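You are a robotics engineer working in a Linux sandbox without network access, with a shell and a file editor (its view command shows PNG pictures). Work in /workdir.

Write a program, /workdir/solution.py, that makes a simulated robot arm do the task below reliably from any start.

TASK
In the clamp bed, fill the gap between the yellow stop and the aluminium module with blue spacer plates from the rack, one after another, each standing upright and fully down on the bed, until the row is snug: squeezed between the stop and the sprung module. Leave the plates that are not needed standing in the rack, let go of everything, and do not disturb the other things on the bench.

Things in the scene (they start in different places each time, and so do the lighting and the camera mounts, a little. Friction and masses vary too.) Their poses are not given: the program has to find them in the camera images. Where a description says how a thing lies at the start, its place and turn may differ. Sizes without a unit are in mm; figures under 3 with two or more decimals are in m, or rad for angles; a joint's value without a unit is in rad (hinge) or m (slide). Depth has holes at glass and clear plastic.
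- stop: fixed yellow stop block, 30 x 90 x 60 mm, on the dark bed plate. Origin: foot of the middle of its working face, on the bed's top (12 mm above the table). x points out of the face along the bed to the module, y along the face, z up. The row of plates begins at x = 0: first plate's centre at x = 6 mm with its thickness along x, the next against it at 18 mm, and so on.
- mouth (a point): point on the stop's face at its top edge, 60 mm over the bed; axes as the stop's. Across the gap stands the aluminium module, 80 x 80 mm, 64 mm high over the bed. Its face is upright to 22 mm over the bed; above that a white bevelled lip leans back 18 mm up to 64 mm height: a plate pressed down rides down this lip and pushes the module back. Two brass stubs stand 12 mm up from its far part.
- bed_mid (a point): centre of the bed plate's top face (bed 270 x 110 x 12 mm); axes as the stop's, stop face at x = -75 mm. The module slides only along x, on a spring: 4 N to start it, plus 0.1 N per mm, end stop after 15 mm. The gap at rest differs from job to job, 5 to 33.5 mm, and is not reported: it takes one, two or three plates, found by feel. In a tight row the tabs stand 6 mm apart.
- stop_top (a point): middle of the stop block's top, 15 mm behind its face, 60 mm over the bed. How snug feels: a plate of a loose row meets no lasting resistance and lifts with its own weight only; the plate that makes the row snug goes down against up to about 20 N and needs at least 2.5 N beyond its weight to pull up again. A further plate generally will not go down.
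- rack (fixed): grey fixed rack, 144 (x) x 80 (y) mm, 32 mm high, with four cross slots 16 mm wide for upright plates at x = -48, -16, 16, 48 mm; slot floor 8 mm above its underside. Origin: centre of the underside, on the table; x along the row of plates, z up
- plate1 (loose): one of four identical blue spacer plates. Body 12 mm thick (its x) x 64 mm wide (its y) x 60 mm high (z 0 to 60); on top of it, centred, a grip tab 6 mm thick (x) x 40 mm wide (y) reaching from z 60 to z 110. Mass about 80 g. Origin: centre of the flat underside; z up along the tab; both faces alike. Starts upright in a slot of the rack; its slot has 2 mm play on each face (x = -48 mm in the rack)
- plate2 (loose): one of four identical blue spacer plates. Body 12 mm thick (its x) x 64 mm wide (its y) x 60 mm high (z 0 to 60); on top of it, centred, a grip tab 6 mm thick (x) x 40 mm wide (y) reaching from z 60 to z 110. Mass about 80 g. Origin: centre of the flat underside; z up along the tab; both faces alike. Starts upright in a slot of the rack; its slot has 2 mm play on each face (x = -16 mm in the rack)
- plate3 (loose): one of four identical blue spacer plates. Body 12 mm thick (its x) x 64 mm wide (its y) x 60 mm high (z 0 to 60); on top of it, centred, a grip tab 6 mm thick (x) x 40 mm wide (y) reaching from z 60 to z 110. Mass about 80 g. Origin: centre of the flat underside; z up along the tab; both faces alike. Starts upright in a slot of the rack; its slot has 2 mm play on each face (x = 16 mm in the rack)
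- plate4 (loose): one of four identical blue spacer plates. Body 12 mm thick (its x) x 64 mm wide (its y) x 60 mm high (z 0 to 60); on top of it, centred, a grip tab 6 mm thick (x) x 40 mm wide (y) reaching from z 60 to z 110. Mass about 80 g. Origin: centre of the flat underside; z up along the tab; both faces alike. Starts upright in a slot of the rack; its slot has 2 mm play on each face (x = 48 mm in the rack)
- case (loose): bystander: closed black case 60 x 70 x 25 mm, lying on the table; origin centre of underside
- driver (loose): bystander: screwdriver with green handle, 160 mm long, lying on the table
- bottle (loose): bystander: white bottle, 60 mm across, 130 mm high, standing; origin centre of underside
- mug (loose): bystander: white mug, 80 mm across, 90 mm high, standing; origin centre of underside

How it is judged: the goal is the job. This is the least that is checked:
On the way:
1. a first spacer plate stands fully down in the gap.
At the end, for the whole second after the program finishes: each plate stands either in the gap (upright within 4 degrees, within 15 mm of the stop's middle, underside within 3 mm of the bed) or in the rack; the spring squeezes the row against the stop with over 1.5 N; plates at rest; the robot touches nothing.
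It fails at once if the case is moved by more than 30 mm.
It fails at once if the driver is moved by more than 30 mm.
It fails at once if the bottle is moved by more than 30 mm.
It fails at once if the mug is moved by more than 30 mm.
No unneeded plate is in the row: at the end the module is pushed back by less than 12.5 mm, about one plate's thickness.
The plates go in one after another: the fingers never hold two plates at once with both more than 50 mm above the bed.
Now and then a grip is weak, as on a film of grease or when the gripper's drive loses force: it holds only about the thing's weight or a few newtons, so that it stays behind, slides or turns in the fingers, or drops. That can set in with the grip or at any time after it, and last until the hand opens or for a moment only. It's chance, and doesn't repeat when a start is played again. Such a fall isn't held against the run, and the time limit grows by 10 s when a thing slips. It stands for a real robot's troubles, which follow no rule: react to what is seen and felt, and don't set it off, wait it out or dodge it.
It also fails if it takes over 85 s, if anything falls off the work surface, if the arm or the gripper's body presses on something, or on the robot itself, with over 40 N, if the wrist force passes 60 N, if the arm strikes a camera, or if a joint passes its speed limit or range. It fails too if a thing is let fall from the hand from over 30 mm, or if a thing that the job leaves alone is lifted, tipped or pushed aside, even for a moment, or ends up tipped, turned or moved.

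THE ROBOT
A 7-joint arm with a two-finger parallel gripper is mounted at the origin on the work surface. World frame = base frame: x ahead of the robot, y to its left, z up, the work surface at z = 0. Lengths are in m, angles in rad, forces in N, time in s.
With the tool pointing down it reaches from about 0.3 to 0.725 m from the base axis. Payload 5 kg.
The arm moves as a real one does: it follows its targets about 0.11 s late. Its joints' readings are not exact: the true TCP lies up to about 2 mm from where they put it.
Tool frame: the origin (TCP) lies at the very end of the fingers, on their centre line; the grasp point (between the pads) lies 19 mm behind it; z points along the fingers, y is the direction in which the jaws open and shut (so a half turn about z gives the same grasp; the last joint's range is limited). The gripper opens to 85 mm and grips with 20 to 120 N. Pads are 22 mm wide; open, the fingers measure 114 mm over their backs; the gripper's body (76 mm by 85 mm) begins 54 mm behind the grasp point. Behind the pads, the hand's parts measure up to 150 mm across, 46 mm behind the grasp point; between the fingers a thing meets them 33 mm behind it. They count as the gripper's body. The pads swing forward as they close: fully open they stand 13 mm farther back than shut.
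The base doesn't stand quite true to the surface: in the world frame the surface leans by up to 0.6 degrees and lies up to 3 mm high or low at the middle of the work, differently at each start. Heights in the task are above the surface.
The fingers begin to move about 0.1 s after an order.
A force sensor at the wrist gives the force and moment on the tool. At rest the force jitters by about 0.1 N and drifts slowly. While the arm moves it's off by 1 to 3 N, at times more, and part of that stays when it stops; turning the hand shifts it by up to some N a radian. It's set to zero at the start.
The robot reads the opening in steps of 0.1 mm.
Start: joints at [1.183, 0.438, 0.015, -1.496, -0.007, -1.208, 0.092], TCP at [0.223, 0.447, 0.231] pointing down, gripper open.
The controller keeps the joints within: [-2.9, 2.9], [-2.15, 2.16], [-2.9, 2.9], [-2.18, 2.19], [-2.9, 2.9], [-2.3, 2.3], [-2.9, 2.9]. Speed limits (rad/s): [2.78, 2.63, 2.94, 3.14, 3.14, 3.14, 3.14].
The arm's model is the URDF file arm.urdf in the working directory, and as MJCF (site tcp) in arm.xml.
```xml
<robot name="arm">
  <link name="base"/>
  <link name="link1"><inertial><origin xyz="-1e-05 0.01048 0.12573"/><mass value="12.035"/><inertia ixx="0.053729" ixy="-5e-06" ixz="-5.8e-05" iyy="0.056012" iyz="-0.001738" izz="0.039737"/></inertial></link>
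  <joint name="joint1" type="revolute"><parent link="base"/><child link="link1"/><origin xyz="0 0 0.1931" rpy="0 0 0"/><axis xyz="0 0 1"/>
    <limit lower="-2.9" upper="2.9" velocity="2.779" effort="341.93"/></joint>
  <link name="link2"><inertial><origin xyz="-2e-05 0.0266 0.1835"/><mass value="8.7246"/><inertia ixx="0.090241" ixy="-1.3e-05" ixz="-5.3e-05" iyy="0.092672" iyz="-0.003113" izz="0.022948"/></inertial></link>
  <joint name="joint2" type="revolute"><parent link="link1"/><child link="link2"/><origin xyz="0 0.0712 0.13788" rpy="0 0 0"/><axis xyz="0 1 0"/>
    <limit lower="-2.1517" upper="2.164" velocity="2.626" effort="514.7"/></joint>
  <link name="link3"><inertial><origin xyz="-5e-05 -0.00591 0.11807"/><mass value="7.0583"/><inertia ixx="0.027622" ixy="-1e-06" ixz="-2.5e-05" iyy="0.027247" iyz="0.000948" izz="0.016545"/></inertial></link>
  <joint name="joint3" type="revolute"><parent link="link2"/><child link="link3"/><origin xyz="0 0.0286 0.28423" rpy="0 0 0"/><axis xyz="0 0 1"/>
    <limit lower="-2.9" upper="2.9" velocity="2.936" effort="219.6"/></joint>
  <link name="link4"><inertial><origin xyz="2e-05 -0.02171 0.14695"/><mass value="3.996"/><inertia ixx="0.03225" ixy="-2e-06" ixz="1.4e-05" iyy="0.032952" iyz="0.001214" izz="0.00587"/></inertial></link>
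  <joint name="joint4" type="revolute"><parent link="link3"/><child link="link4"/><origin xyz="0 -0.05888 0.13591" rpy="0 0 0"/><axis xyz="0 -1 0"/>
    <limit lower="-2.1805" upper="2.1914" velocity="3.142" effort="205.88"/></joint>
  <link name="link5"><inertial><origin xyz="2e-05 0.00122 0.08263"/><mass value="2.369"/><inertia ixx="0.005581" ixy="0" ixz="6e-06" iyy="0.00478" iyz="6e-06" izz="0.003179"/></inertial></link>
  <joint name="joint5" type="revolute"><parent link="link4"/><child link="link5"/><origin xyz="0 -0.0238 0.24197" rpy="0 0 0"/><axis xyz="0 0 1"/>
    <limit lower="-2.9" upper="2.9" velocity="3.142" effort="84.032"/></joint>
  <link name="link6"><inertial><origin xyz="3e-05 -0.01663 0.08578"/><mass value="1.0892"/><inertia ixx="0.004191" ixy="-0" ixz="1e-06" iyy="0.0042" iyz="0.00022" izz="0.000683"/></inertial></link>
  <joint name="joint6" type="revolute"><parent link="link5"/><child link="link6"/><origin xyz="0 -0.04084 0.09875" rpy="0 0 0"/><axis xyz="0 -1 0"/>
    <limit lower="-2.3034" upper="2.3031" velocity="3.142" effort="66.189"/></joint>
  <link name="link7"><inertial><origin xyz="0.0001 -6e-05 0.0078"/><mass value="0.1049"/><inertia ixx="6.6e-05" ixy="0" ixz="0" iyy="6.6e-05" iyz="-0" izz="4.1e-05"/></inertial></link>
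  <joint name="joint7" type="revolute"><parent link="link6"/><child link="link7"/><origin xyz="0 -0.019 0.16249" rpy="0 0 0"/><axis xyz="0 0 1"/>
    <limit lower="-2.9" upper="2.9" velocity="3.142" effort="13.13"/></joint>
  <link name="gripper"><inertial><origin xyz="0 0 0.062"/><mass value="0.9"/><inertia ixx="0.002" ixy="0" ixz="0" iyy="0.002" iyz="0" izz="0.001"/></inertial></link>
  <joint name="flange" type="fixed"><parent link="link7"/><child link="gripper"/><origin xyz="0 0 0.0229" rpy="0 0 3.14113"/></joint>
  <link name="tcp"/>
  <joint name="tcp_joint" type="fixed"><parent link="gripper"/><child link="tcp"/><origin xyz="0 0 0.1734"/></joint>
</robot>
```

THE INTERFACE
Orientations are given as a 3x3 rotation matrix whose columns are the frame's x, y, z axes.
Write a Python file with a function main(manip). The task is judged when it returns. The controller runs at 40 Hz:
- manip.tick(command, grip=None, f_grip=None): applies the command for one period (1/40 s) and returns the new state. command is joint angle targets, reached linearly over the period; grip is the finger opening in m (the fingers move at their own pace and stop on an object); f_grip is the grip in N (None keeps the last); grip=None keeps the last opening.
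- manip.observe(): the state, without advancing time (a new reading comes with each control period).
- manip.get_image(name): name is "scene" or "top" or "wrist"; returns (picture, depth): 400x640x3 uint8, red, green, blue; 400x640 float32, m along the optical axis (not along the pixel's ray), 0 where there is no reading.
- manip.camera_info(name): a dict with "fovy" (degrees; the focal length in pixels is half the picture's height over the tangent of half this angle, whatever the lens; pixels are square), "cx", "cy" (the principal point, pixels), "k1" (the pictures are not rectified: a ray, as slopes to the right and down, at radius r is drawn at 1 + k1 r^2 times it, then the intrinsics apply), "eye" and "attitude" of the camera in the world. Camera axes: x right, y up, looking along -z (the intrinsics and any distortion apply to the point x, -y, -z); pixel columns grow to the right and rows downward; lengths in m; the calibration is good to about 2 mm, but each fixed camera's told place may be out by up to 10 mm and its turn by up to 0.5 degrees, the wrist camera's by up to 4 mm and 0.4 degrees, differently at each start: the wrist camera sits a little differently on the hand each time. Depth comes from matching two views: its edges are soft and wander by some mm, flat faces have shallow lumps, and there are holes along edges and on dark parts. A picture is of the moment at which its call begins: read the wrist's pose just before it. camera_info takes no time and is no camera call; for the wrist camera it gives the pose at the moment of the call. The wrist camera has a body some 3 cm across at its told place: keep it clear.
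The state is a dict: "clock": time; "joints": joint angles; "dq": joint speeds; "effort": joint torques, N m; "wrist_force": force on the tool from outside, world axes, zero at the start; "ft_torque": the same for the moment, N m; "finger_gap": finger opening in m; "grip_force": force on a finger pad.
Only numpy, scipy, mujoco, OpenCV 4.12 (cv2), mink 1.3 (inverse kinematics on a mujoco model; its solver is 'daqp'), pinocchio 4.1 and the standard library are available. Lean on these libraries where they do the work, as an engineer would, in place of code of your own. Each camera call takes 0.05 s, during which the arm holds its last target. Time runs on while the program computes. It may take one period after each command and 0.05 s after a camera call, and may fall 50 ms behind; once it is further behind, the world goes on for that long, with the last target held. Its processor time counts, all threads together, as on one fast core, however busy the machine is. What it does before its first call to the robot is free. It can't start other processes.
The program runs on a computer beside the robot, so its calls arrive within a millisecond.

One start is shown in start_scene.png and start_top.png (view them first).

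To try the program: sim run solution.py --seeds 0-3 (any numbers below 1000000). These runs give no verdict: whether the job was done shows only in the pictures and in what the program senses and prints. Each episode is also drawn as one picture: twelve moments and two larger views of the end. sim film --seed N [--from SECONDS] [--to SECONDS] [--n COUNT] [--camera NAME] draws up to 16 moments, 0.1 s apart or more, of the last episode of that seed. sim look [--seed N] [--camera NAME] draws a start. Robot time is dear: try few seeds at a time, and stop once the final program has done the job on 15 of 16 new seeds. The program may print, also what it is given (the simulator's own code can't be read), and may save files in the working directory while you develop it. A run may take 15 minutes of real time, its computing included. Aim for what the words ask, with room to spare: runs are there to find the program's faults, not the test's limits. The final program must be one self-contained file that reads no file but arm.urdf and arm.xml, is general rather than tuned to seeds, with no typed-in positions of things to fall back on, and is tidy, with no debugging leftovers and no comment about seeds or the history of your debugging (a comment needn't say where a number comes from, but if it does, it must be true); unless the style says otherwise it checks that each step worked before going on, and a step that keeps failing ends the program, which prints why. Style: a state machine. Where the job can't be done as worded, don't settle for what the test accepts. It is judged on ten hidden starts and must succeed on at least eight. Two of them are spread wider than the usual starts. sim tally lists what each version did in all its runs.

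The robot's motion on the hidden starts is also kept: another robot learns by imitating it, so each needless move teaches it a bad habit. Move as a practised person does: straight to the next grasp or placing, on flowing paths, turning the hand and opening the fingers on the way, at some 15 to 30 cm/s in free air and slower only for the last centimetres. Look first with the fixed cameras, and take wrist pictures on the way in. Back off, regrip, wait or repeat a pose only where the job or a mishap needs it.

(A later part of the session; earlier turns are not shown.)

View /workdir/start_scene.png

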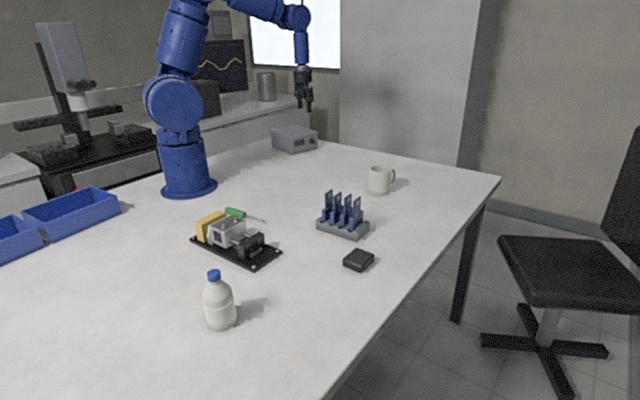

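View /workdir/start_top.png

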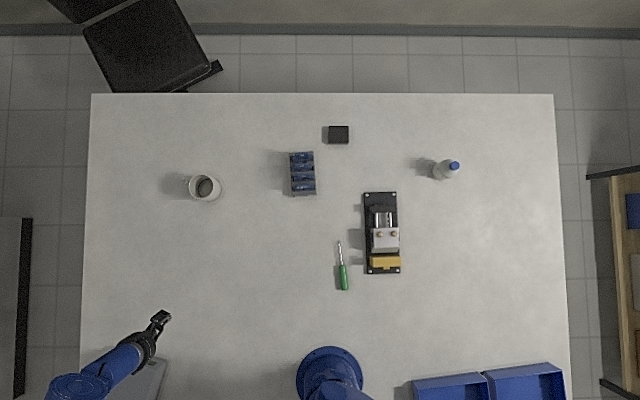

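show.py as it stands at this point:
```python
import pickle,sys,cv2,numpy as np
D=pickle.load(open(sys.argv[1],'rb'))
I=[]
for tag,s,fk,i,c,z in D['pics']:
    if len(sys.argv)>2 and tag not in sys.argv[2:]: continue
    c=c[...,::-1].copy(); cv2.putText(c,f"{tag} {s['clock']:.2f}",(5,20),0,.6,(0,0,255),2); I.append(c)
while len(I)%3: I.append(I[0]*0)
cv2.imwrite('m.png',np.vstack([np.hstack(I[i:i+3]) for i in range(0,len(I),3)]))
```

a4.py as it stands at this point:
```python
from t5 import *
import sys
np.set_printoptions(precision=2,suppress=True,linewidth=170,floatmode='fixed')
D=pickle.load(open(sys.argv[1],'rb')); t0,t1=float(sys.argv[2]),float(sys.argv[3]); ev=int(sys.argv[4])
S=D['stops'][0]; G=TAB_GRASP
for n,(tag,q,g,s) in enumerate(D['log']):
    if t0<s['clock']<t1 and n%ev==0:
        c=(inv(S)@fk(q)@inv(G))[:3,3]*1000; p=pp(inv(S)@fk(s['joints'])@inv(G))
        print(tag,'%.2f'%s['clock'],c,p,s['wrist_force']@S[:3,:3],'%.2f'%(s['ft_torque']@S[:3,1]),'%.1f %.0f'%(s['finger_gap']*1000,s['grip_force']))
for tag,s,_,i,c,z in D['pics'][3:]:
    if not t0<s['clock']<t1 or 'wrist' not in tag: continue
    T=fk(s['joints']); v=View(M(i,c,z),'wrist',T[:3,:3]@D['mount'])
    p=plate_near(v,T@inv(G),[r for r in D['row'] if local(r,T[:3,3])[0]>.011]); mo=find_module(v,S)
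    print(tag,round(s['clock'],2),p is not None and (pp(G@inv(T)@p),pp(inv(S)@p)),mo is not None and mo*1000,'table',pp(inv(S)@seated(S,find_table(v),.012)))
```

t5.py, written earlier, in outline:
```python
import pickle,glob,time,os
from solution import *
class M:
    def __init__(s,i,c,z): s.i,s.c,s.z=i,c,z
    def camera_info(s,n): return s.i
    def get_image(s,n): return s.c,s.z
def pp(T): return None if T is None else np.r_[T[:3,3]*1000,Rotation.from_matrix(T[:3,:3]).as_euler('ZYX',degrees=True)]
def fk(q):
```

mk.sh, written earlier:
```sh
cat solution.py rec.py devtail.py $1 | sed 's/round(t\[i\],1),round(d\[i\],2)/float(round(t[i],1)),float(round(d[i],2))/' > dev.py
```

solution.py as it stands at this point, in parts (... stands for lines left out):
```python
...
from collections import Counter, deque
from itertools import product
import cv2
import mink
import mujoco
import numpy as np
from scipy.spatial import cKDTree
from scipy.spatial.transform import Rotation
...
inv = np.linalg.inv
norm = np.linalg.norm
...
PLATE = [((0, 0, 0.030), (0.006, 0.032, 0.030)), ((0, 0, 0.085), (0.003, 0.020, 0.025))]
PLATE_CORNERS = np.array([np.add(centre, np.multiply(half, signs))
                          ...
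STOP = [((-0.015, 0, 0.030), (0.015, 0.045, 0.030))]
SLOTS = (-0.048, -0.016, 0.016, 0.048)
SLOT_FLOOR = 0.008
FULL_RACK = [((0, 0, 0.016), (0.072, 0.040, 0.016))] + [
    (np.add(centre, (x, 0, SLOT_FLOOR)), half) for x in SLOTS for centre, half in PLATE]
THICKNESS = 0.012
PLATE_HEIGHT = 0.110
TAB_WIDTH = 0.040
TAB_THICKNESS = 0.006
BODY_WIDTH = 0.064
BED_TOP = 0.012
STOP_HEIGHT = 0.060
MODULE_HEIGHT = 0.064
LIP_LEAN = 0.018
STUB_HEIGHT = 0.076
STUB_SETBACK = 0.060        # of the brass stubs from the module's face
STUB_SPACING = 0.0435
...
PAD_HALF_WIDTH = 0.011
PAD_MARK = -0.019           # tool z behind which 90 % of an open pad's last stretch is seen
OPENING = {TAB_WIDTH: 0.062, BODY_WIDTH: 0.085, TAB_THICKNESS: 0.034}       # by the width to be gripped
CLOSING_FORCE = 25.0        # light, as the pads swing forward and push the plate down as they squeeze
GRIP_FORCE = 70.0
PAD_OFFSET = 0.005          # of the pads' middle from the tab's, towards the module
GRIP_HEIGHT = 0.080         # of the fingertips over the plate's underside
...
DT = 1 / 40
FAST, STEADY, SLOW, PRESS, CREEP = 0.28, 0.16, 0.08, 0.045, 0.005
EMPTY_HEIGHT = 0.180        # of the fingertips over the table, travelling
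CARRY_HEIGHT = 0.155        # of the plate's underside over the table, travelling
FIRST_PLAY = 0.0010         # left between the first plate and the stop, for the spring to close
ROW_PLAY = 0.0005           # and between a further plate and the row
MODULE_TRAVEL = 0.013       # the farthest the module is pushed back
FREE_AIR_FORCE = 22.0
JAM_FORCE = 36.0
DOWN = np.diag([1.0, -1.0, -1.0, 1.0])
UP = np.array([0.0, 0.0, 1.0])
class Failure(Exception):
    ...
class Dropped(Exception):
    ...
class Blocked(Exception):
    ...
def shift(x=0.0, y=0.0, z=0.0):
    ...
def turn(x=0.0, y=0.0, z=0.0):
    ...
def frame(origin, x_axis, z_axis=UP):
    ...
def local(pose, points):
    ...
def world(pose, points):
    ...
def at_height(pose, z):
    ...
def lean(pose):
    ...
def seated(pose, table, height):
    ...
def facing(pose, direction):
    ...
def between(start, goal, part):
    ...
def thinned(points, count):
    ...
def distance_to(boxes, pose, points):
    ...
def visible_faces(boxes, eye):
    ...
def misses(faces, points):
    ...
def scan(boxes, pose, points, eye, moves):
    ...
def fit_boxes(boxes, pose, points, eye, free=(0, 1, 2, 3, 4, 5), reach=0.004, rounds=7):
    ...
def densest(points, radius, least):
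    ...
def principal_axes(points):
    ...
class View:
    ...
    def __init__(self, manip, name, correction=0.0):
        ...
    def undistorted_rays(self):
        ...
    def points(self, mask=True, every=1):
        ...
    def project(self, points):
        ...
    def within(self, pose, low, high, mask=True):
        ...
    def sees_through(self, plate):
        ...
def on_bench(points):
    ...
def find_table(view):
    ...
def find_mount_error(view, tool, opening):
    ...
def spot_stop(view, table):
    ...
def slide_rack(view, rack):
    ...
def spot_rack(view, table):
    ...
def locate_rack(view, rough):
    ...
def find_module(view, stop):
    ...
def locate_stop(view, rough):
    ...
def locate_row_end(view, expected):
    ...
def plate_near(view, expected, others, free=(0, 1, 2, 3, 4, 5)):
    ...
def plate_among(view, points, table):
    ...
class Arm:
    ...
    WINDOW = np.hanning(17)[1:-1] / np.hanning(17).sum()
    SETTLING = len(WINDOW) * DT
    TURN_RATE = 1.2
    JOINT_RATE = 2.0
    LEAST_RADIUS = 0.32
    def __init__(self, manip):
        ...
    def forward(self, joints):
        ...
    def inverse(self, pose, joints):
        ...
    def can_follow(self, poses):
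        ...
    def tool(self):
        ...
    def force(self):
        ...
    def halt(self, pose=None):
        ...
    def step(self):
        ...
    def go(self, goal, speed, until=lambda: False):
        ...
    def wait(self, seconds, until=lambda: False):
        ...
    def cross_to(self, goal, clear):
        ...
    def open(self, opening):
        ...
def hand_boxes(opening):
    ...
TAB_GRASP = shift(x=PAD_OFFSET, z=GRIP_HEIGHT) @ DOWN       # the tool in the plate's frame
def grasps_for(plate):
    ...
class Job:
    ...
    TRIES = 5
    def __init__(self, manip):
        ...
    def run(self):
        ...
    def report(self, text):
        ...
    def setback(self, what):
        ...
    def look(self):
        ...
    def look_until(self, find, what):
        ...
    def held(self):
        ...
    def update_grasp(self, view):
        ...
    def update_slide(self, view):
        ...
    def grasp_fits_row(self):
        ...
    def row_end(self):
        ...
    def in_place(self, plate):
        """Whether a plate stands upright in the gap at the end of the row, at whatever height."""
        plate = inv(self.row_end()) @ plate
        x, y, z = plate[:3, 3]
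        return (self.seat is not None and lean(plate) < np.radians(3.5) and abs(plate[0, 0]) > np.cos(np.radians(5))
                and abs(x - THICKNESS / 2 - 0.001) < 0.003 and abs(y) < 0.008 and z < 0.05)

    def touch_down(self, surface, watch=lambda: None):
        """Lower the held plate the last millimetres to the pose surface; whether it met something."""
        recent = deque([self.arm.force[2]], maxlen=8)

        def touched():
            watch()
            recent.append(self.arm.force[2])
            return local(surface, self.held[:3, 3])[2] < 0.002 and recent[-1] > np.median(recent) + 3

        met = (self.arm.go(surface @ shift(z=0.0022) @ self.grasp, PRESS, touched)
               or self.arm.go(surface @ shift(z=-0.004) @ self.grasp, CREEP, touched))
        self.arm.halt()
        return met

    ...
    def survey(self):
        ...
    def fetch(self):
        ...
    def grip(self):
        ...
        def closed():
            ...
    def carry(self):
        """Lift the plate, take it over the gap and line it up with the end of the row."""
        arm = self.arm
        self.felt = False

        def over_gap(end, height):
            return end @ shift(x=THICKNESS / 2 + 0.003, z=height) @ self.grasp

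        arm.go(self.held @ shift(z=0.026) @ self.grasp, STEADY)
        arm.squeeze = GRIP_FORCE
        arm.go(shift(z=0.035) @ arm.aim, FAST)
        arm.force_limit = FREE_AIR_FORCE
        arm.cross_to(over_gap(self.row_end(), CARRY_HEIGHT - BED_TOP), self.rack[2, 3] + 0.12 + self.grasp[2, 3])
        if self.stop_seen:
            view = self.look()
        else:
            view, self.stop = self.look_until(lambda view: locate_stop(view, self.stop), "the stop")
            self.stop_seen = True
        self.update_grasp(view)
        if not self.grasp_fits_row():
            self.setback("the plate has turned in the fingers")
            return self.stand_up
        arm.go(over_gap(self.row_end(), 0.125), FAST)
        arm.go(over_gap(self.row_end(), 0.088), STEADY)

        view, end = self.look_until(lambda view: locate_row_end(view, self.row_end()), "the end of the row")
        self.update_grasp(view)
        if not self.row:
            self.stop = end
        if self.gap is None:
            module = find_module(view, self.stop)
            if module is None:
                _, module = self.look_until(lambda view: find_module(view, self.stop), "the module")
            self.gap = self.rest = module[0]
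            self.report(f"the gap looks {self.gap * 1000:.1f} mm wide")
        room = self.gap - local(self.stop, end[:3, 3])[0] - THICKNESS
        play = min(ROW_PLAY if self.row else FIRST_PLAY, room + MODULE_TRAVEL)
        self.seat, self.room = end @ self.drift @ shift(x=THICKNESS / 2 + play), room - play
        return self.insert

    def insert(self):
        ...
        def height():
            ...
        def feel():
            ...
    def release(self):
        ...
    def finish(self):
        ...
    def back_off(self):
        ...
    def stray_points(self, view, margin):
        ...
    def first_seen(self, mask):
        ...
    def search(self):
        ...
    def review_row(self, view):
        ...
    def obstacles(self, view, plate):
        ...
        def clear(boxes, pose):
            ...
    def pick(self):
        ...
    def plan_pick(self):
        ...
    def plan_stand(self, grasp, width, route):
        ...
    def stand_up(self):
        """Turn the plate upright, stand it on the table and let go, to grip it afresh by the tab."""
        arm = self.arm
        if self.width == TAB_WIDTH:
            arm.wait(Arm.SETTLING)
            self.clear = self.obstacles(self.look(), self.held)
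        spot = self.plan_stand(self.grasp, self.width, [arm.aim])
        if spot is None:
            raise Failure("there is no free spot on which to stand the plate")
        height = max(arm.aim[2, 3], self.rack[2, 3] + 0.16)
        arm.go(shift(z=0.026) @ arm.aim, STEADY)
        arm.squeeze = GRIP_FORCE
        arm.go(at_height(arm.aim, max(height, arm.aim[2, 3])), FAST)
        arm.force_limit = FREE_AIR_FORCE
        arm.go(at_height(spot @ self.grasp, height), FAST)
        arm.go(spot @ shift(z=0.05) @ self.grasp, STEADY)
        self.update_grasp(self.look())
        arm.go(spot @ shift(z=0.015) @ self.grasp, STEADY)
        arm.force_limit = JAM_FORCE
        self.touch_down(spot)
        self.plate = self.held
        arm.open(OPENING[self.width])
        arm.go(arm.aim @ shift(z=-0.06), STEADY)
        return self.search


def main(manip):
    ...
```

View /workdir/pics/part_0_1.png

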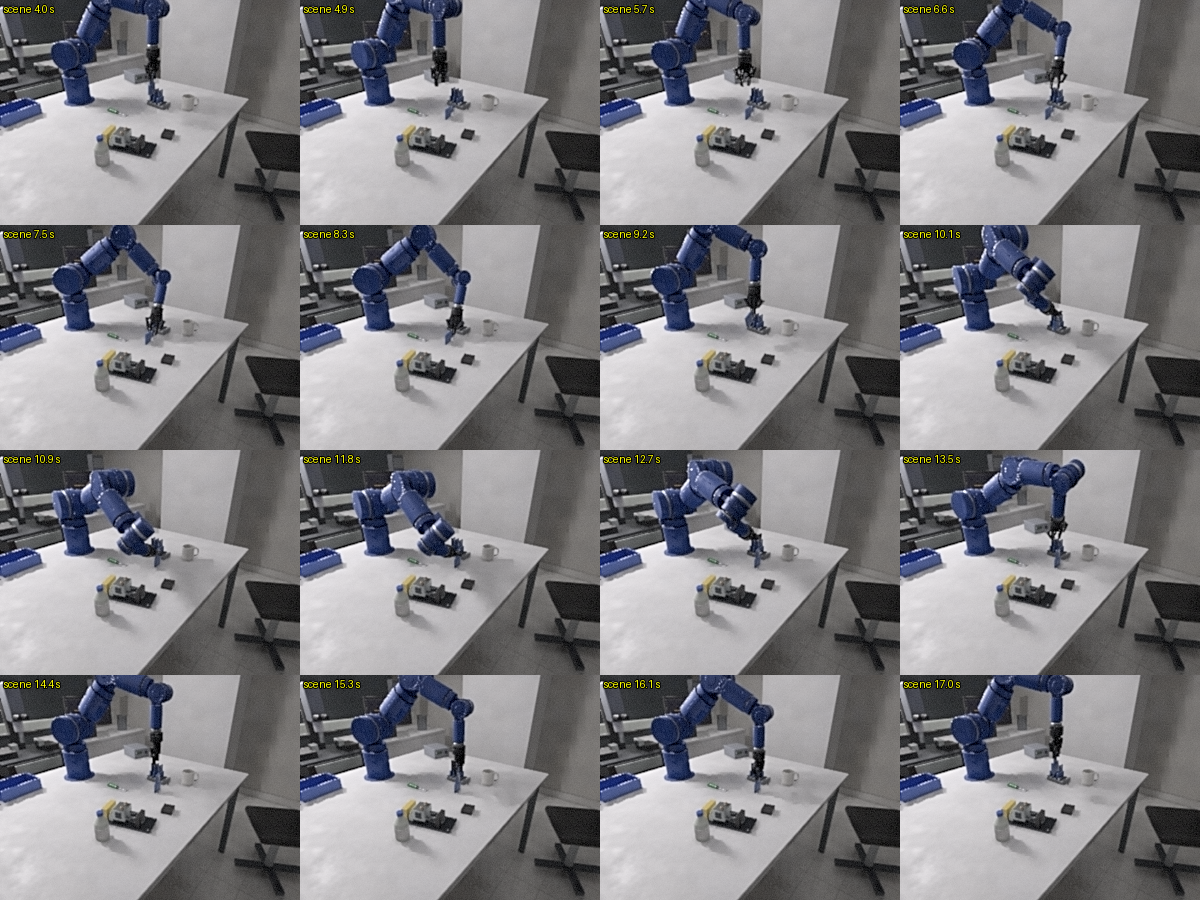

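```bash
cd /workdir; python - <<'E'
s=open('solution.py').read()
def R(a,b,n=1):
    global s
    assert s.count(a)>=1,a
    s=s.replace(a,b)
R('''        arm.go(self.held @ shift(z=0.026) @ self.grasp, STEADY)
        arm.squeeze = GRIP_FORCE
        arm.go(shift(z=0.035) @ arm.aim, FAST)
        arm.force_limit = FREE_AIR_FORCE
''','''        self.lift_off(self.held[:3, 2])
''')
R('''        arm.go(shift(z=0.026) @ arm.aim, STEADY)
        arm.squeeze = GRIP_FORCE
        arm.go(at_height(arm.aim, max(height, arm.aim[2, 3])), FAST)
        arm.force_limit = FREE_AIR_FORCE
''','''        self.lift_off(UP)
        arm.go(at_height(arm.aim, max(height, arm.aim[2, 3])), FAST)
''')
R('''    def touch_down(''','''    def lift_off(self, direction):
        """Draw the plate from its support, and tighten the grip once it is free to give way."""
        self.arm.go(shift(*0.04 * direction) @ self.arm.aim, STEADY)
        self.arm.squeeze = GRIP_FORCE
        self.arm.go(shift(z=0.025) @ self.arm.aim, FAST)
        self.arm.force_limit = FREE_AIR_FORCE

    def touch_down(''')
open('solution.py','w').write(s)
E
cat > hook.py <<'E'

def HOOK(job,m):
    # test harness: lets the plate go once, at a planned point of the way to the gap
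    import os
    n=len(os.listdir('/workdir/claim')); key=str(int(abs(m.camera_info("top")["eye"][0])*1e7))
    for n in range(99):
        try: os.mkdir(f'/workdir/claim/{n}'); break
        except FileExistsError: pass
    kind,val,row=PLAN[n]; st=dict(n=0,done=False); tick=m.tick
    def t(q,grip=None,f_grip=None):
        if m.tag in('carry','insert') and not st['done'] and (len(job.row)==row):
            p=job.arm.tool[:2,3]; a=job.plate[:2,3]; b=job.stop[:2,3]
            if (kind=='f' and norm(p-a)/norm(b-a)>val) or (kind=='h' and m.tag=='insert' and job.held[2,3]-job.stop[2,3]<val) or (kind=='l' and job.held[2,3]>val):
                st['done']=True; st['n']=5; print('inject',PLAN[n],job.arm.state['clock'])
        if st['n']>0: st['n']-=1; grip=.043
        return tick(q,grip=grip,f_grip=f_grip)
    m.tick=t
E
inj(){ rm -rf claim; mkdir claim; (cat hook.py; echo "PLAN=$1") > h.py; sh mk.sh h.py; sim run dev.py --seeds $2; }; declare -f inj > inj.sh
inj "[('f',.06,1),('f',.78,1),('h',.085,1),('l',.05,0)]" 0,2,4,5
```

```text
seed 0: ran (17.55 s, 0.07 s of it while the program computed)
  peaks (forces smoothed over 0.04 s; joint_speed as a share of its limit): {'wrist_N': 12.33, 'joint_speed': 0.37}
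  printed:
      6.4 s  the gap looks 31.7 mm wide
      8.8 s  plate 1 went down against -0.6 N and -0.00 N m
      9.0 s  plate 1 stands -0.3 mm over the bed; the module is 0.13 mm back
    inject ('f', 0.78, 1) 14.25
     14.6 s  the end of the row was not made out
     14.7 s  the plate slipped from the fingers
    stopped: the lost plate lies where the hand cannot get at it
    stalls []
    {'fetch': 4.2, 'grip': 4.3, 'carry': 11.6, 'insert': 3.9, 'release': 13.3, 'search': 4.4}
    data/r_5019094.pk
seed 2: ran (42.18 s, 0.16 s of it while the program computed)
  peaks (forces smoothed over 0.04 s; joint_speed as a share of its limit): {'wrist_N': 32.31, 'joint_speed': 0.63}
  printed:
      6.6 s  the gap looks 24.2 mm wide
      8.8 s  plate 1 went down against 0.8 N and -0.01 N m
      9.0 s  plate 1 stands -0.2 mm over the bed; the module is 0.19 mm back
    inject ('f', 0.06, 1) 13.175
     13.5 s  the plate slipped from the fingers
     14.0 s  the plate leans by 90 degrees; gripping it across 6 mm
     22.8 s  the plate leans by 0 degrees; gripping it across 40 mm
     28.5 s  plate 2 went down against 3.1 N and 0.20 N m
     28.7 s  plate 2 stands -0.2 mm over the bed; the module is 0.17 mm back
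     32.5 s  the plate slipped from the fingers
     33.0 s  the plate leans by 1 degrees; gripping it across 40 mm
     39.7 s  plate 3 went down against 3.6 N and -0.05 N m
     39.9 s  plate 3 stands 0.0 mm over the bed; the module is 12.18 mm back
     40.9 s  done: the row of 3 is snug
    stalls [('pick', 14.0, 0.18), ('pick', 33.0, 0.12)]
    {'fetch': 4.5, 'grip': 16.0, 'carry': 12.8, 'insert': 11.9, 'release': 35.8, 'search': 4.3, 'pick': 3.6, 'stand_up': 17.1, 'finish': 2.5}
    data/r_4920085.pk
seed 4: ran (24.24 s, 0.07 s of it while the program computed)
  peaks (forces smoothed over 0.04 s; joint_speed as a share of its limit): {'wrist_N': 57.21, 'joint_speed': 0.6}
  printed:
    inject ('l', 0.05, 0) 4.4
      4.8 s  the plate slipped from the fingers
      6.2 s  the plate leans by 90 degrees; gripping it across 6 mm
     12.9 s  the hand was blocked
     15.4 s  the hand was blocked
     18.0 s  the hand was blocked
     20.5 s  the hand was blocked
     22.9 s  the hand was blocked
    stopped: the hand was blocked, 5 times
    stalls [('pick', 6.2, 0.14)]
    {'fetch': 3.9, 'grip': 3.9, 'carry': 9.6, 'search': 4.8, 'pick': 3.8, 'stand_up': 37.5, 'back_off': 39.5}
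    data/r_4883543.pk
seed 5: ran (41.34 s, 0.14 s of it while the program computed)
  peaks (forces smoothed over 0.04 s; joint_speed as a share of its limit): {'wrist_N': 27.91, 'joint_speed': 0.78}
  printed:
      5.5 s  the gap looks 33.6 mm wide
      7.8 s  plate 1 went down against -0.7 N and 0.00 N m
      8.0 s  plate 1 stands -0.1 mm over the bed; the module is 0.09 mm back
    inject ('h', 0.085, 1) 14.3
     14.7 s  the plate slipped from the fingers
     15.3 s  the plate leans by 90 degrees; gripping it across 6 mm
     24.4 s  the plate leans by 0 degrees; gripping it across 40 mm
     30.4 s  plate 2 went down against 0.4 N and -0.01 N m
     30.6 s  plate 2 stands 0.0 mm over the bed; the module is 0.04 mm back
     38.9 s  plate 3 went down against 2.4 N and 0.66 N m
     39.1 s  plate 3 stands -0.0 mm over the bed; the module is 2.56 mm back
     40.0 s  done: the row of 3 is snug
    stalls [('pick', 15.3, 0.17), ('pick', 24.4, 0.12)]
    {'fetch': 4.7, 'grip': 15.1, 'carry': 17.0, 'insert': 14.8, 'release': 29.9, 'search': 6.7, 'pick': 4.5, 'stand_up': 16.7, 'finish': 3.1}
    data/r_4915015.pk
seed 0 drawn, picture: /workdir/pics/film_25_0.png
seed 2 drawn, picture: /workdir/pics/film_25_2.png
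seed 4 drawn, picture: /workdir/pics/film_25_4.png
seed 5 drawn, picture: /workdir/pics/film_25_5.png
4 run
```

```bash
cd /workdir; for f in 5019094 4915015 4883543; do python show.py data/r_$f.pk search:wrist stand_up:wrist pick:wrist; cp m.png m_$f.png; done; python -c "
import cv2,numpy as np
cv2.imwrite('m.png',np.vstack([cv2.imread(f'm_{f}.png')[:800] for f in (5019094,4915015,4883543)]))"; python a4.py data/r_4883543.pk 8.5 13.4 4 | cut -c1-170;  python a4.py data/r_4915015.pk 14 15 2 | cut -c1-170; sim film --seed 4 --from 4.4 --to 13.4 --n 16
```

View /workdir/m.png

```text
pick 8.59 [ 170.80 -561.95  -12.02] [ 174.64 -570.95   -1.31  101.83  -44.88   -5.43] [ 0.34 -1.61 -0.51] -0.06 34.0 0
pick 8.69 [ 170.11 -551.25  -22.08] [ 171.63 -561.69  -13.65  100.95  -45.03   -4.61] [ 1.06  0.23 -1.17] -0.05 34.0 0
pick 8.79 [ 169.61 -543.56  -29.38] [ 168.85 -550.08  -25.03  100.02  -45.19   -3.76] [ 0.32  1.03 -0.60] -0.04 34.0 0
pick 8.89 [ 169.32 -539.54  -33.34] [ 167.81 -541.02  -31.70   99.62  -45.23   -3.38] [ 0.60  1.65 -0.40] -0.06 34.0 0
pick 8.99 [ 169.12 -537.00  -35.88] [ 168.56 -537.49  -34.88   99.59  -45.06   -3.47] [ 0.53  0.51 -0.81] -0.05 34.0 0
pick 9.09 [ 169.03 -535.83  -37.06] [ 169.15 -536.91  -36.51   99.53  -44.87   -3.59] [ 0.54 -0.18  0.05] -0.06 34.0 0
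pick 9.19 [ 169.02 -535.66  -37.23] [ 168.95 -536.61  -37.22   99.41  -44.82   -3.57] [-0.01  0.16 -0.10] -0.04 34.0 0
grip 9.29 [ 169.02 -535.66  -37.23] [ 169.04 -536.62  -37.24   99.37  -44.78   -3.58] [ 0.39  0.16 -0.07] -0.05 34.0 0
grip 9.39 [ 169.02 -535.66  -37.23] [ 169.19 -536.75  -37.11   99.37  -44.75   -3.61] [ 0.40  0.19 -0.02] -0.05 24.4 0
grip 9.49 [ 169.02 -535.66  -37.23] [ 168.97 -536.42  -37.26   99.48  -44.73   -3.60] [0.34 0.21 0.04] -0.05 9.4 0
stand_up 9.59 [ 169.02 -535.66  -37.21] [ 169.33 -535.42  -37.19   99.62  -44.80   -3.69] [ 0.30 -0.33 -0.48] -0.06 5.5 31
stand_up 9.69 [ 169.00 -535.67  -35.53] [ 169.33 -535.13  -37.14   99.68  -44.82   -3.71] [ 0.74 -0.07 -0.91] -0.07 5.5 31
stand_up 9.79 [ 168.94 -535.70  -27.53] [ 169.56 -535.38  -36.10   99.71  -44.76   -3.76] [ 0.86 -0.45 -1.34] -0.07 5.5 31
stand_up 9.89 [ 168.81 -535.76  -13.01] [ 170.77 -536.35  -30.59   99.49  -44.56   -3.75] [ 0.06 -1.73 -1.55] -0.09 5.0 73
stand_up 9.99 [ 168.66 -535.83    5.46] [ 169.11 -536.03  -15.44   99.50  -44.68   -3.56] [-0.22 -0.72 -0.70] -0.05 5.0 73
stand_up 10.09 [ 168.47 -535.92   28.46] [ 168.76 -536.67    4.70   99.59  -44.60   -3.57] [-1.04 -0.98 -2.87] -0.05 5.0 73
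stand_up 10.19 [ 168.26 -536.03   54.43] [ 168.31 -535.94   28.45   99.59  -44.69   -3.57] [-0.03  1.23 -0.74] -0.07 5.0 73
stand_up 10.29 [ 168.16 -536.93   77.59] [ 166.05 -535.04   53.36   99.35  -44.79   -3.25] [-0.17 -0.07 -1.28] -0.05 5.0 73
stand_up 10.39 [ 168.53 -540.92   87.89] [ 168.90 -537.02   75.59   99.57  -43.94   -3.80] [ 0.91 -0.47 -3.16] -0.13 5.0 73
stand_up 10.49 [ 169.39 -548.43   85.85] [ 171.52 -540.60   88.25   99.74  -40.99   -4.07] [-0.27 -1.24 -0.76] -0.06 5.0 74
stand_up 10.59 [ 170.42 -557.35   81.42] [ 170.76 -548.91   86.05   98.75  -35.08   -3.12] [-0.12 -1.05 -2.30] -0.03 5.0 74
stand_up 10.69 [ 171.48 -566.76   78.02] [ 169.44 -556.83   83.16   98.14  -28.23   -2.33] [-0.22 -1.24 -0.66] -0.01 5.0 74
stand_up 10.79 [ 172.55 -576.51   75.74] [ 171.09 -564.77   81.28   97.99  -21.27   -2.06] [ 1.03 -0.54 -1.14] -0.03 5.0 74
stand_up 10.89 [ 173.61 -586.47   74.59] [ 172.69 -573.34   79.23   97.81  -14.40   -1.80] [-0.52  0.19 -0.58] -0.02 5.0 74
stand_up 10.99 [ 174.66 -596.50   74.61] [ 173.39 -583.06   77.72   97.56   -7.52   -1.49] [ 0.41  1.60 -1.17] -0.00 5.0 74
stand_up 11.09 [ 175.68 -606.46   75.78] [ 173.99 -593.27   77.54   97.31   -0.61   -1.21] [0.35 0.34 0.12] 0.01 5.0 74
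stand_up 11.19 [ 176.65 -616.21   78.10] [ 174.68 -603.31   78.65   97.12    6.31   -0.98] [ 0.38 -0.76 -0.93] 0.01 5.0 74
stand_up 11.29 [ 177.57 -625.62   81.53] [ 175.35 -613.11   80.88   96.97   13.22   -0.78] [ 0.05  0.12 -0.96] 0.02 5.0 74
stand_up 11.39 [ 178.43 -634.56   86.03] [ 176.69 -622.50   86.05   96.77   20.14   -0.79] [-1.08  0.52 -1.56] 0.05 5.0 74
stand_up 11.49 [ 179.20 -642.89   91.49] [ 178.66 -631.50   93.57   96.48   27.06   -1.00] [ 1.33  1.29 -1.23] 0.05 5.0 74
stand_up 11.59 [ 179.87 -649.74   95.40] [ 179.57 -639.85   99.25   96.34   33.92   -0.93] [-0.43  0.33 -0.32] 0.09 5.0 74
stand_up 11.74 [ 180.42 -653.24   90.42] [ 181.57 -647.19   99.08   97.06   41.51   -0.47] [-0.68  2.16 -1.43] 0.11 5.0 74
stand_up 11.84 [ 180.82 -653.94   76.31] [ 183.28 -650.96   96.27   96.48   43.84   -0.90] [ 0.12 -0.86  0.52] 0.07 5.0 74
stand_up 11.94 [ 180.99 -654.10   60.40] [ 185.85 -649.54   84.32   96.51   44.62   -1.14] [0.42 0.10 1.53] 0.06 5.0 74
stand_up 12.04 [ 181.00 -654.36   46.10] [ 185.43 -649.28   68.45   96.49   44.73   -1.03] [ 0.77 -0.33 -0.62] 0.06 5.0 74
stand_up 12.14 [ 180.98 -654.51   36.10] [ 184.09 -651.75   55.00   96.39   44.99   -0.85] [ 0.55  0.13 -0.65] 0.08 5.0 74
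stand_up 12.24 [ 180.96 -654.54   30.36] [ 183.25 -653.32   44.54   96.43   45.15   -0.68] [ 0.16  1.56 -1.31] 0.08 5.0 74
stand_up 12.34 [ 180.95 -654.53   26.43] [ 184.01 -652.86   36.92   96.57   45.09   -0.66] [0.61 0.67 0.69] 0.06 5.0 74
stand_up 12.44 [ 180.94 -654.53   24.34] [ 184.39 -651.95   30.14   96.79   44.93   -0.54] [ 0.33  0.83 -1.49] 0.05 5.0 74
stand_up 12.54 [ 180.93 -654.52   23.63] [ 182.69 -653.08   26.31   97.02   45.03   -0.12] [ 0.63  0.15 -0.84] 0.07 5.0 74
stand_up 12.64 [ 180.93 -654.52   23.13] [ 181.88 -654.20   24.95   97.14   45.15    0.10] [-0.04  3.50  8.98] -0.13 5.0 75
stand_up 12.74 [ 180.93 -654.52   22.63] [ 182.02 -654.97   24.99   97.17   45.29    0.15] [-1.26  6.75 19.57] -0.08 5.0 76
stand_up 12.84 [ 180.93 -654.52   22.14] [ 182.20 -655.38   25.04   97.21   45.40    0.18] [-1.72  9.45 28.68] -0.06 5.0 78
back_off 12.94 [ 181.97 -652.77   27.90] [ 182.35 -655.69   25.10   97.23   45.49    0.20] [-2.76 11.28 35.38] -0.02 5.0 79
back_off 13.04 [ 181.90 -652.18   28.49] [ 181.55 -655.34   25.30   97.38   45.60    0.42] [ 1.66 -0.68  5.71] -0.33 5.0 74
back_off 13.14 [ 181.59 -649.65   30.99] [ 181.41 -654.14   25.56   97.50   45.64    0.54] [ 0.65  0.79 -0.68] 0.03 5.0 74
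back_off 13.24 [ 181.24 -646.74   33.87] [ 179.64 -652.86   27.71   97.37   45.58    0.65] [-0.23  0.88 -0.83] 0.06 5.0 74
stand_up 13.39 [ 181.11 -645.74   35.72] [ 180.79 -648.50   33.49   97.11   45.50    0.21] [-0.20  1.36 -0.21] 0.05 5.0 74
stand_up:wrist 11.64 False False table [ 0.02  0.04  5.35 -0.00  0.26 -0.38]
back_off:wrist 13.24 False False table [ 0.02  0.04  5.76 -0.00  0.22 -0.39]
insert 14.03 [ 22.05  -0.00 108.92] [ 23.77  -0.54 125.81  -0.60  -0.48  -0.05] [ 0.98 -1.22 -1.45] -0.05 38.3 71
insert 14.07 [ 22.07   0.00 100.63] [ 22.78  -0.73 118.66  -0.51  -0.26  -0.03] [-0.47  0.30 -1.43] -0.03 38.3 71
insert 14.12 [22.11  0.01 92.61] [ 22.70  -0.86 111.10  -0.44  -0.22  -0.03] [-0.79  0.72  0.24] -0.06 38.3 71
insert 14.18 [22.18  0.02 84.94] [ 22.45  -0.95 103.22  -0.39  -0.18  -0.04] [-0.24  1.12 -0.22] -0.05 38.3 71
insert 14.22 [22.28  0.03 77.88] [22.14 -1.03 95.30 -0.32 -0.14 -0.04] [ 0.67  1.20 -0.58] -0.03 38.3 71
insert 14.28 [22.37  0.04 71.68] [21.90 -1.13 87.62 -0.25 -0.11 -0.04] [ 1.71  0.14 -1.61] -0.06 38.3 71
insert 14.32 [22.42  0.05 66.37] [21.69 -1.21 80.43 -0.17 -0.08 -0.04] [ 1.42 -0.08 -0.65] -0.05 38.3 71
insert 14.38 [22.41  0.05 61.80] [21.53 -1.27 73.98 -0.11 -0.05 -0.05] [ 1.46 -0.80 -2.04] -0.04 38.3 71
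insert 14.43 [22.25  0.05 57.66] [21.59 -1.39 68.31 -0.07 -0.05 -0.05] [ 2.21 -0.44  0.12] -0.04 40.8 0
insert 14.47 [21.87  0.05 53.65] [21.70 -1.48 63.34 -0.04 -0.07 -0.06] [ 1.03 -0.40 -0.28] -0.05 43.0 0
insert 14.53 [21.29  0.05 49.73] [21.75 -1.57 58.88 -0.03 -0.09 -0.07] [0.62 0.08 0.44] -0.04 43.0 0
insert 14.57 [20.63  0.04 46.02] [21.64 -1.60 54.73 -0.01 -0.11 -0.07] [ 1.55 -0.76  0.43] -0.04 37.1 0
insert 14.62 [20.05  0.04 42.69] [21.25 -1.28 50.68  0.03 -0.12 -0.06] [ 1.62 -0.18  0.32] -0.06 29.7 0
search 14.68 [19.67  0.04 39.87] [20.62 -0.72 46.79  0.08 -0.10 -0.03] [ 0.87 -0.38  0.18] -0.05 22.2 0
search 14.72 [19.52  0.04 38.53] [19.89 -0.20 43.27  0.12 -0.07  0.00] [1.31 0.71 0.48] -0.02 14.8 0
search 14.78 [19.52  0.06 40.28] [19.12  0.24 40.45  0.14 -0.01  0.03] [ 0.82 -0.46 -0.23] -0.02 13.3 0
search 14.82 [19.57  0.10 46.29] [18.25  0.67 39.02  0.16  0.09  0.06] [-0.19 -0.51 -0.39] 0.03 20.5 0
search 14.88 [19.60  0.17 56.36] [18.40  1.04 38.99  0.19  0.08  0.08] [0.97 0.01 0.08] -0.05 28.0 0
search 14.93 [19.61  0.25 68.36] [15.94  1.45 40.54  0.29  0.45  0.09] [ 1.53 -1.17 -1.85] -0.04 35.5 0
search 14.97 [19.58  0.33 79.19] [13.01  2.37 46.49  0.40  0.92  0.16] [ 1.05 -0.05 -0.80] 0.02 43.0 0
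picture: /workdir/pics/part_1_4.png
```

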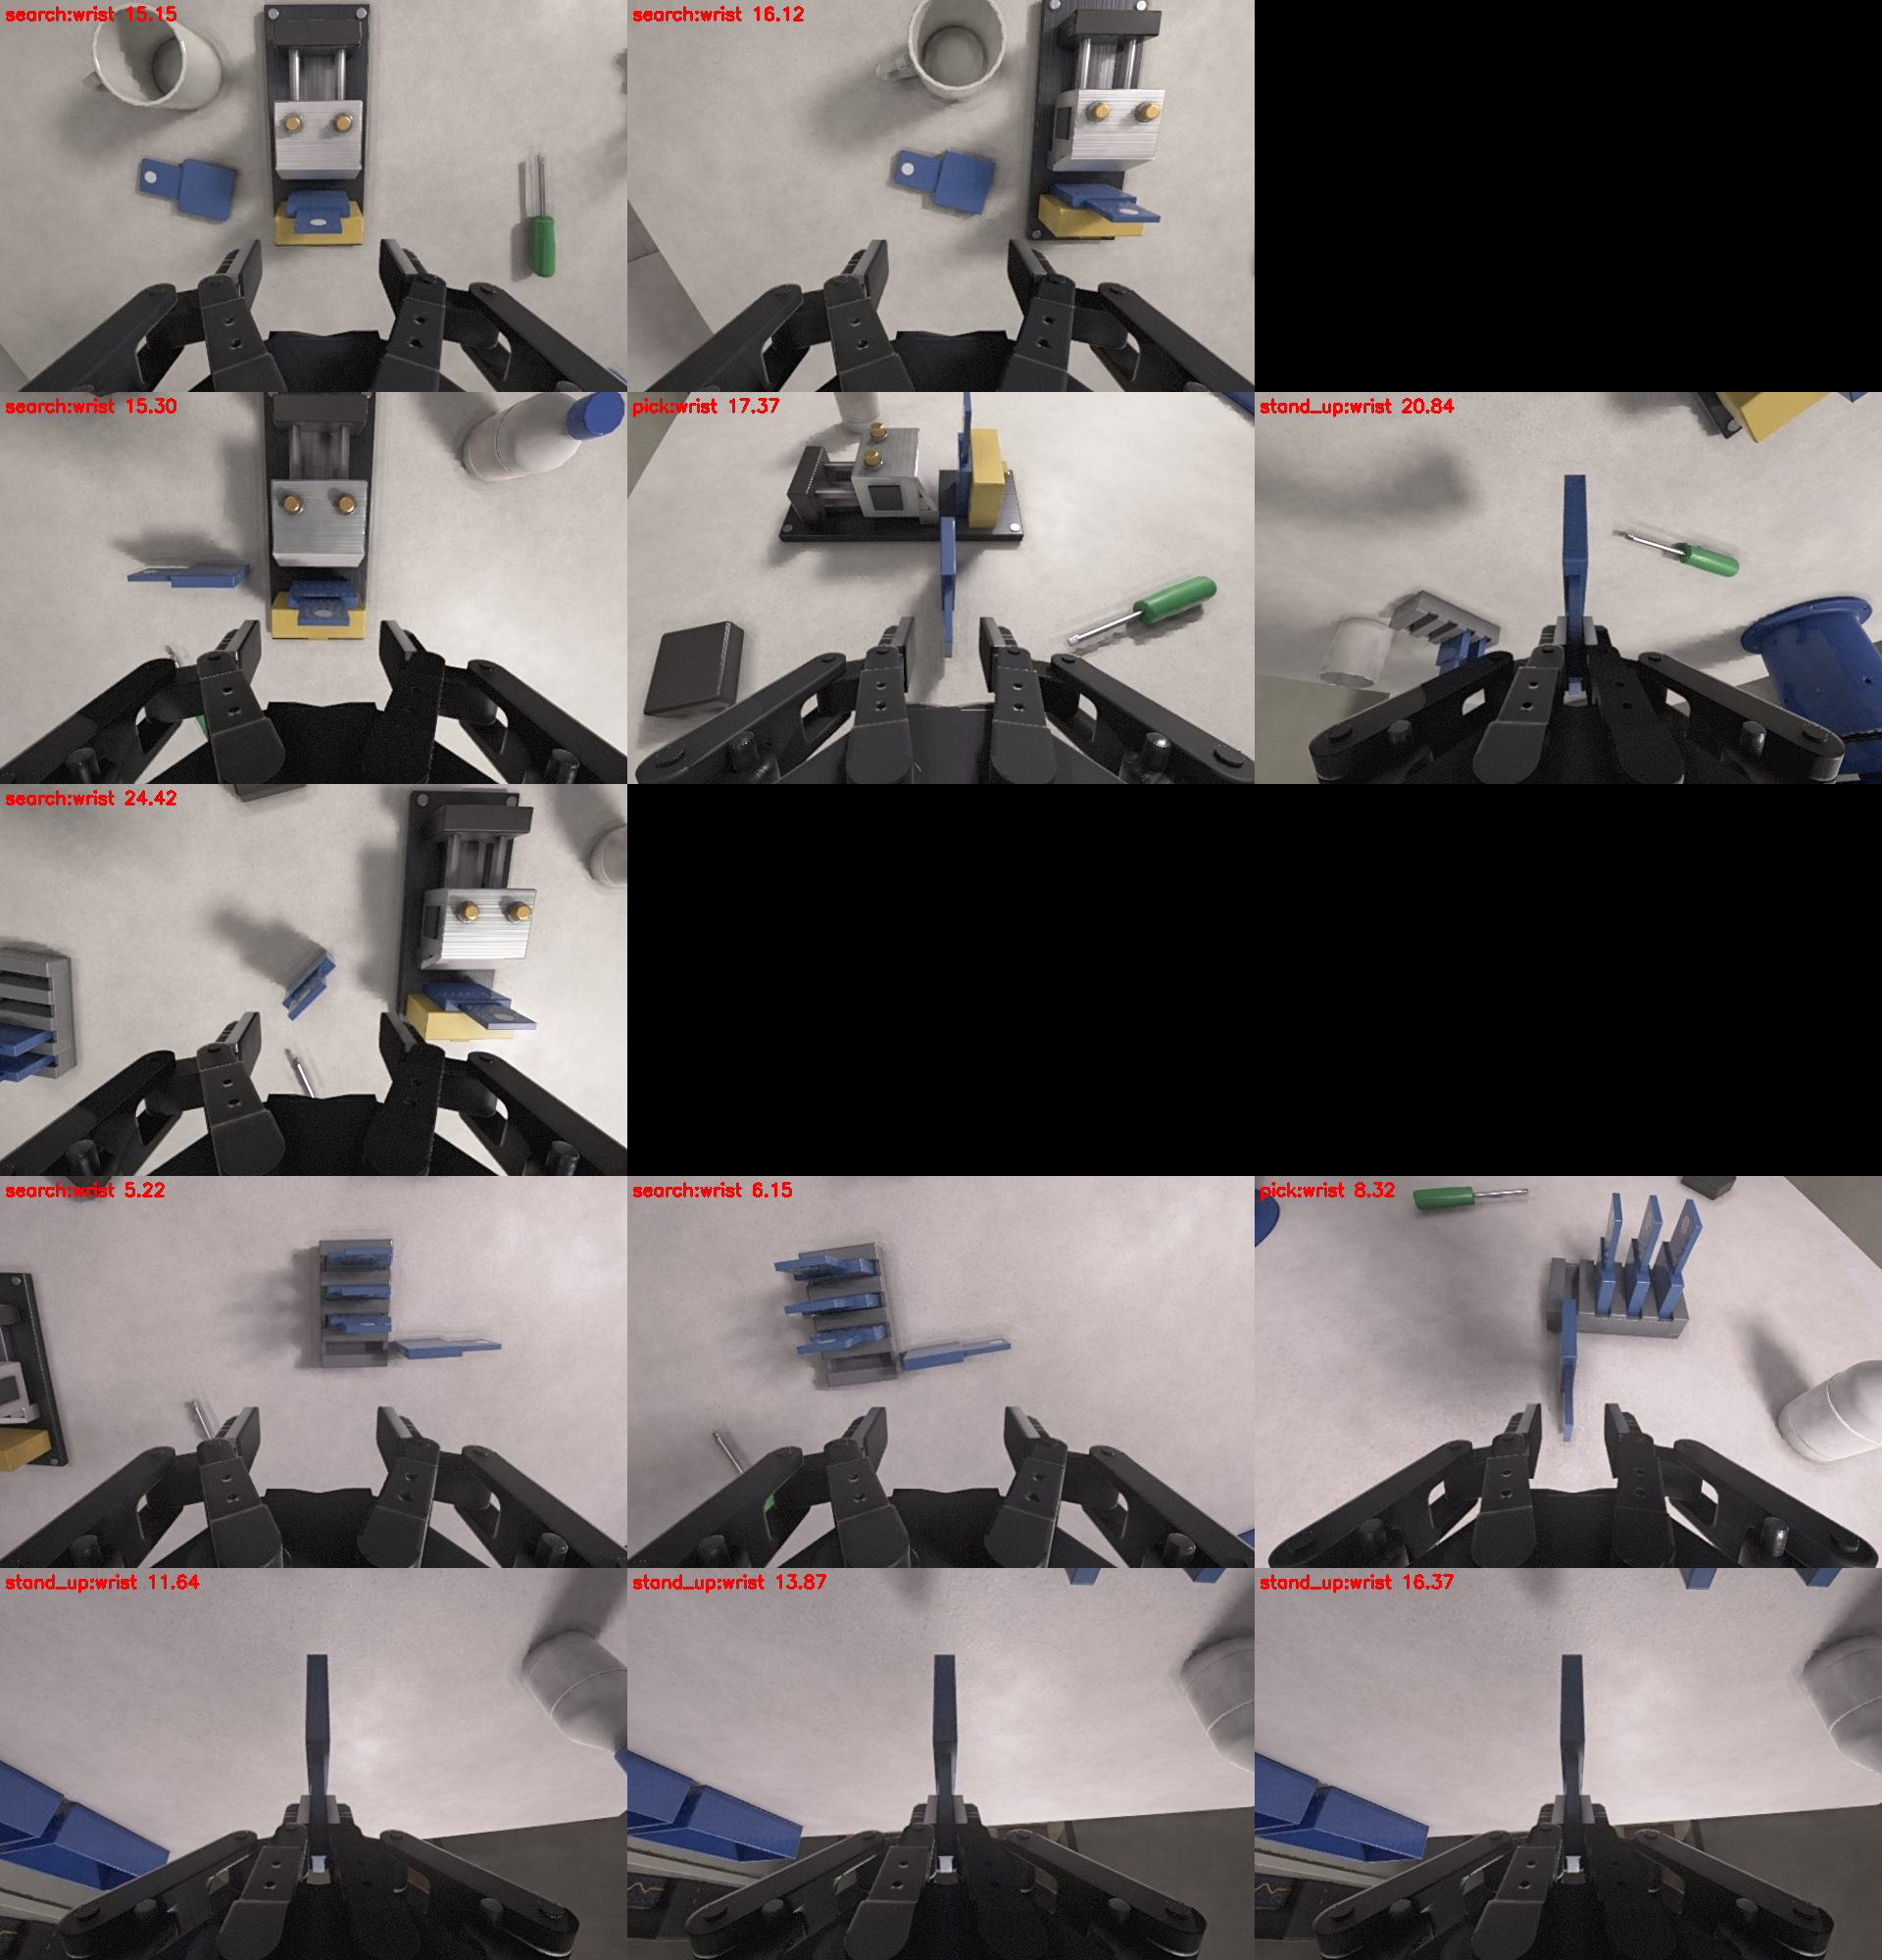

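```bash
cd /workdir; cat > replay.py <<'E'
from t5 import *
import sys
class End(Exception): pass
class Replay:
    def __init__(s,f): s.D=pickle.load(open(f,'rb')); s.n=0; s.p=0
    def tick(s,q,grip=None,f_grip=None):
        if s.n>=len(s.D['log']): raise End
        s.n+=1; return s.D['log'][s.n-1][3]
    def observe(s): return s.D['pics'][s.p][1] if s.p<len(s.D['pics']) else s.D['log'][s.n-1][3]
    def camera_info(s,n):
        if s.p>=len(s.D['pics']): raise End
        return s.D['pics'][s.p][3]
    def get_image(s,n): s.p+=1; return s.D['pics'][s.p-1][4:6]
def replay(f):
    job=Job(Replay(f))
    try: job.run()
    except (Failure,End) as e: print('end',repr(e))
    return job
if __name__=='__main__':
    job=replay(sys.argv[1]); print(pp(job.plate),job.plate[2,:3])
    for grasp,width in grasps_for(job.plate):
        goal=job.plate@grasp; near=goal@shift(z=-.06); over=at_height(near,max(near[2,3],job.rack[2,3]+.16))
        if lean(goal@DOWN)>1.02: continue
        print(width,pp(goal@DOWN),[[int(job.clear([b],p)) for b in hand_boxes(OPENING[width])] for p in (goal,near)],job.arm.can_follow([over]),job.arm.can_follow([over,near,goal]),pp(job.plan_stand(grasp,width,[over,near,goal])))
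E
cp data/r_5019094.pk data/flat0.pk; python replay.py data/flat0.pk
```

```text
  6.4 s  the gap looks 31.7 mm wide
  8.8 s  plate 1 went down against -0.6 N and -0.00 N m
  9.0 s  plate 1 stands -0.3 mm over the bed; the module is 0.13 mm back
 14.6 s  the end of the row was not made out
 14.7 s  the plate slipped from the fingers
end Failure('the lost plate lies where the hand cannot get at it')
[533.65 358.94  10.82 -42.66 -89.69 -80.96] [ 1.   -0.01  0.  ]
0.064 [ 557.88  395.36   12.6  -123.31  -44.95   -0.43] [[1, 1, 1, 1, 1, 1], [1, 1, 1, 1, 1, 1]] False False None
0.064 [557.88 395.36  12.6   56.69  44.95   0.43] [[1, 1, 1, 1, 1, 1], [1, 1, 1, 1, 1, 1]] False False None
0.064 [ 556.8   393.75   10.57 -123.4   -34.95   -0.37] [[1, 1, 1, 1, 1, 1], [1, 1, 1, 1, 1, 1]] False False None
0.064 [556.8  393.75  10.57  56.6   34.95   0.37] [[1, 1, 1, 1, 1, 1], [1, 1, 1, 1, 1, 1]] False False None
0.064 [ 559.8   398.24   14.51 -123.18  -54.95   -0.53] [[1, 1, 1, 1, 1, 1], [1, 1, 1, 1, 1, 1]] False False None
0.064 [559.8  398.24  14.51  56.82  54.95   0.53] [[1, 1, 1, 1, 1, 1], [1, 1, 1, 1, 1, 1]] False False None
0.064 [ 556.28  393.      8.47 -123.48  -24.95   -0.34] [[1, 1, 1, 1, 1, 1], [1, 1, 1, 1, 1, 1]] False False None
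0.064 [556.28 393.     8.47  56.52  24.95   0.34] [[1, 1, 1, 1, 1, 1], [1, 1, 1, 1, 1, 1]] False False None
```

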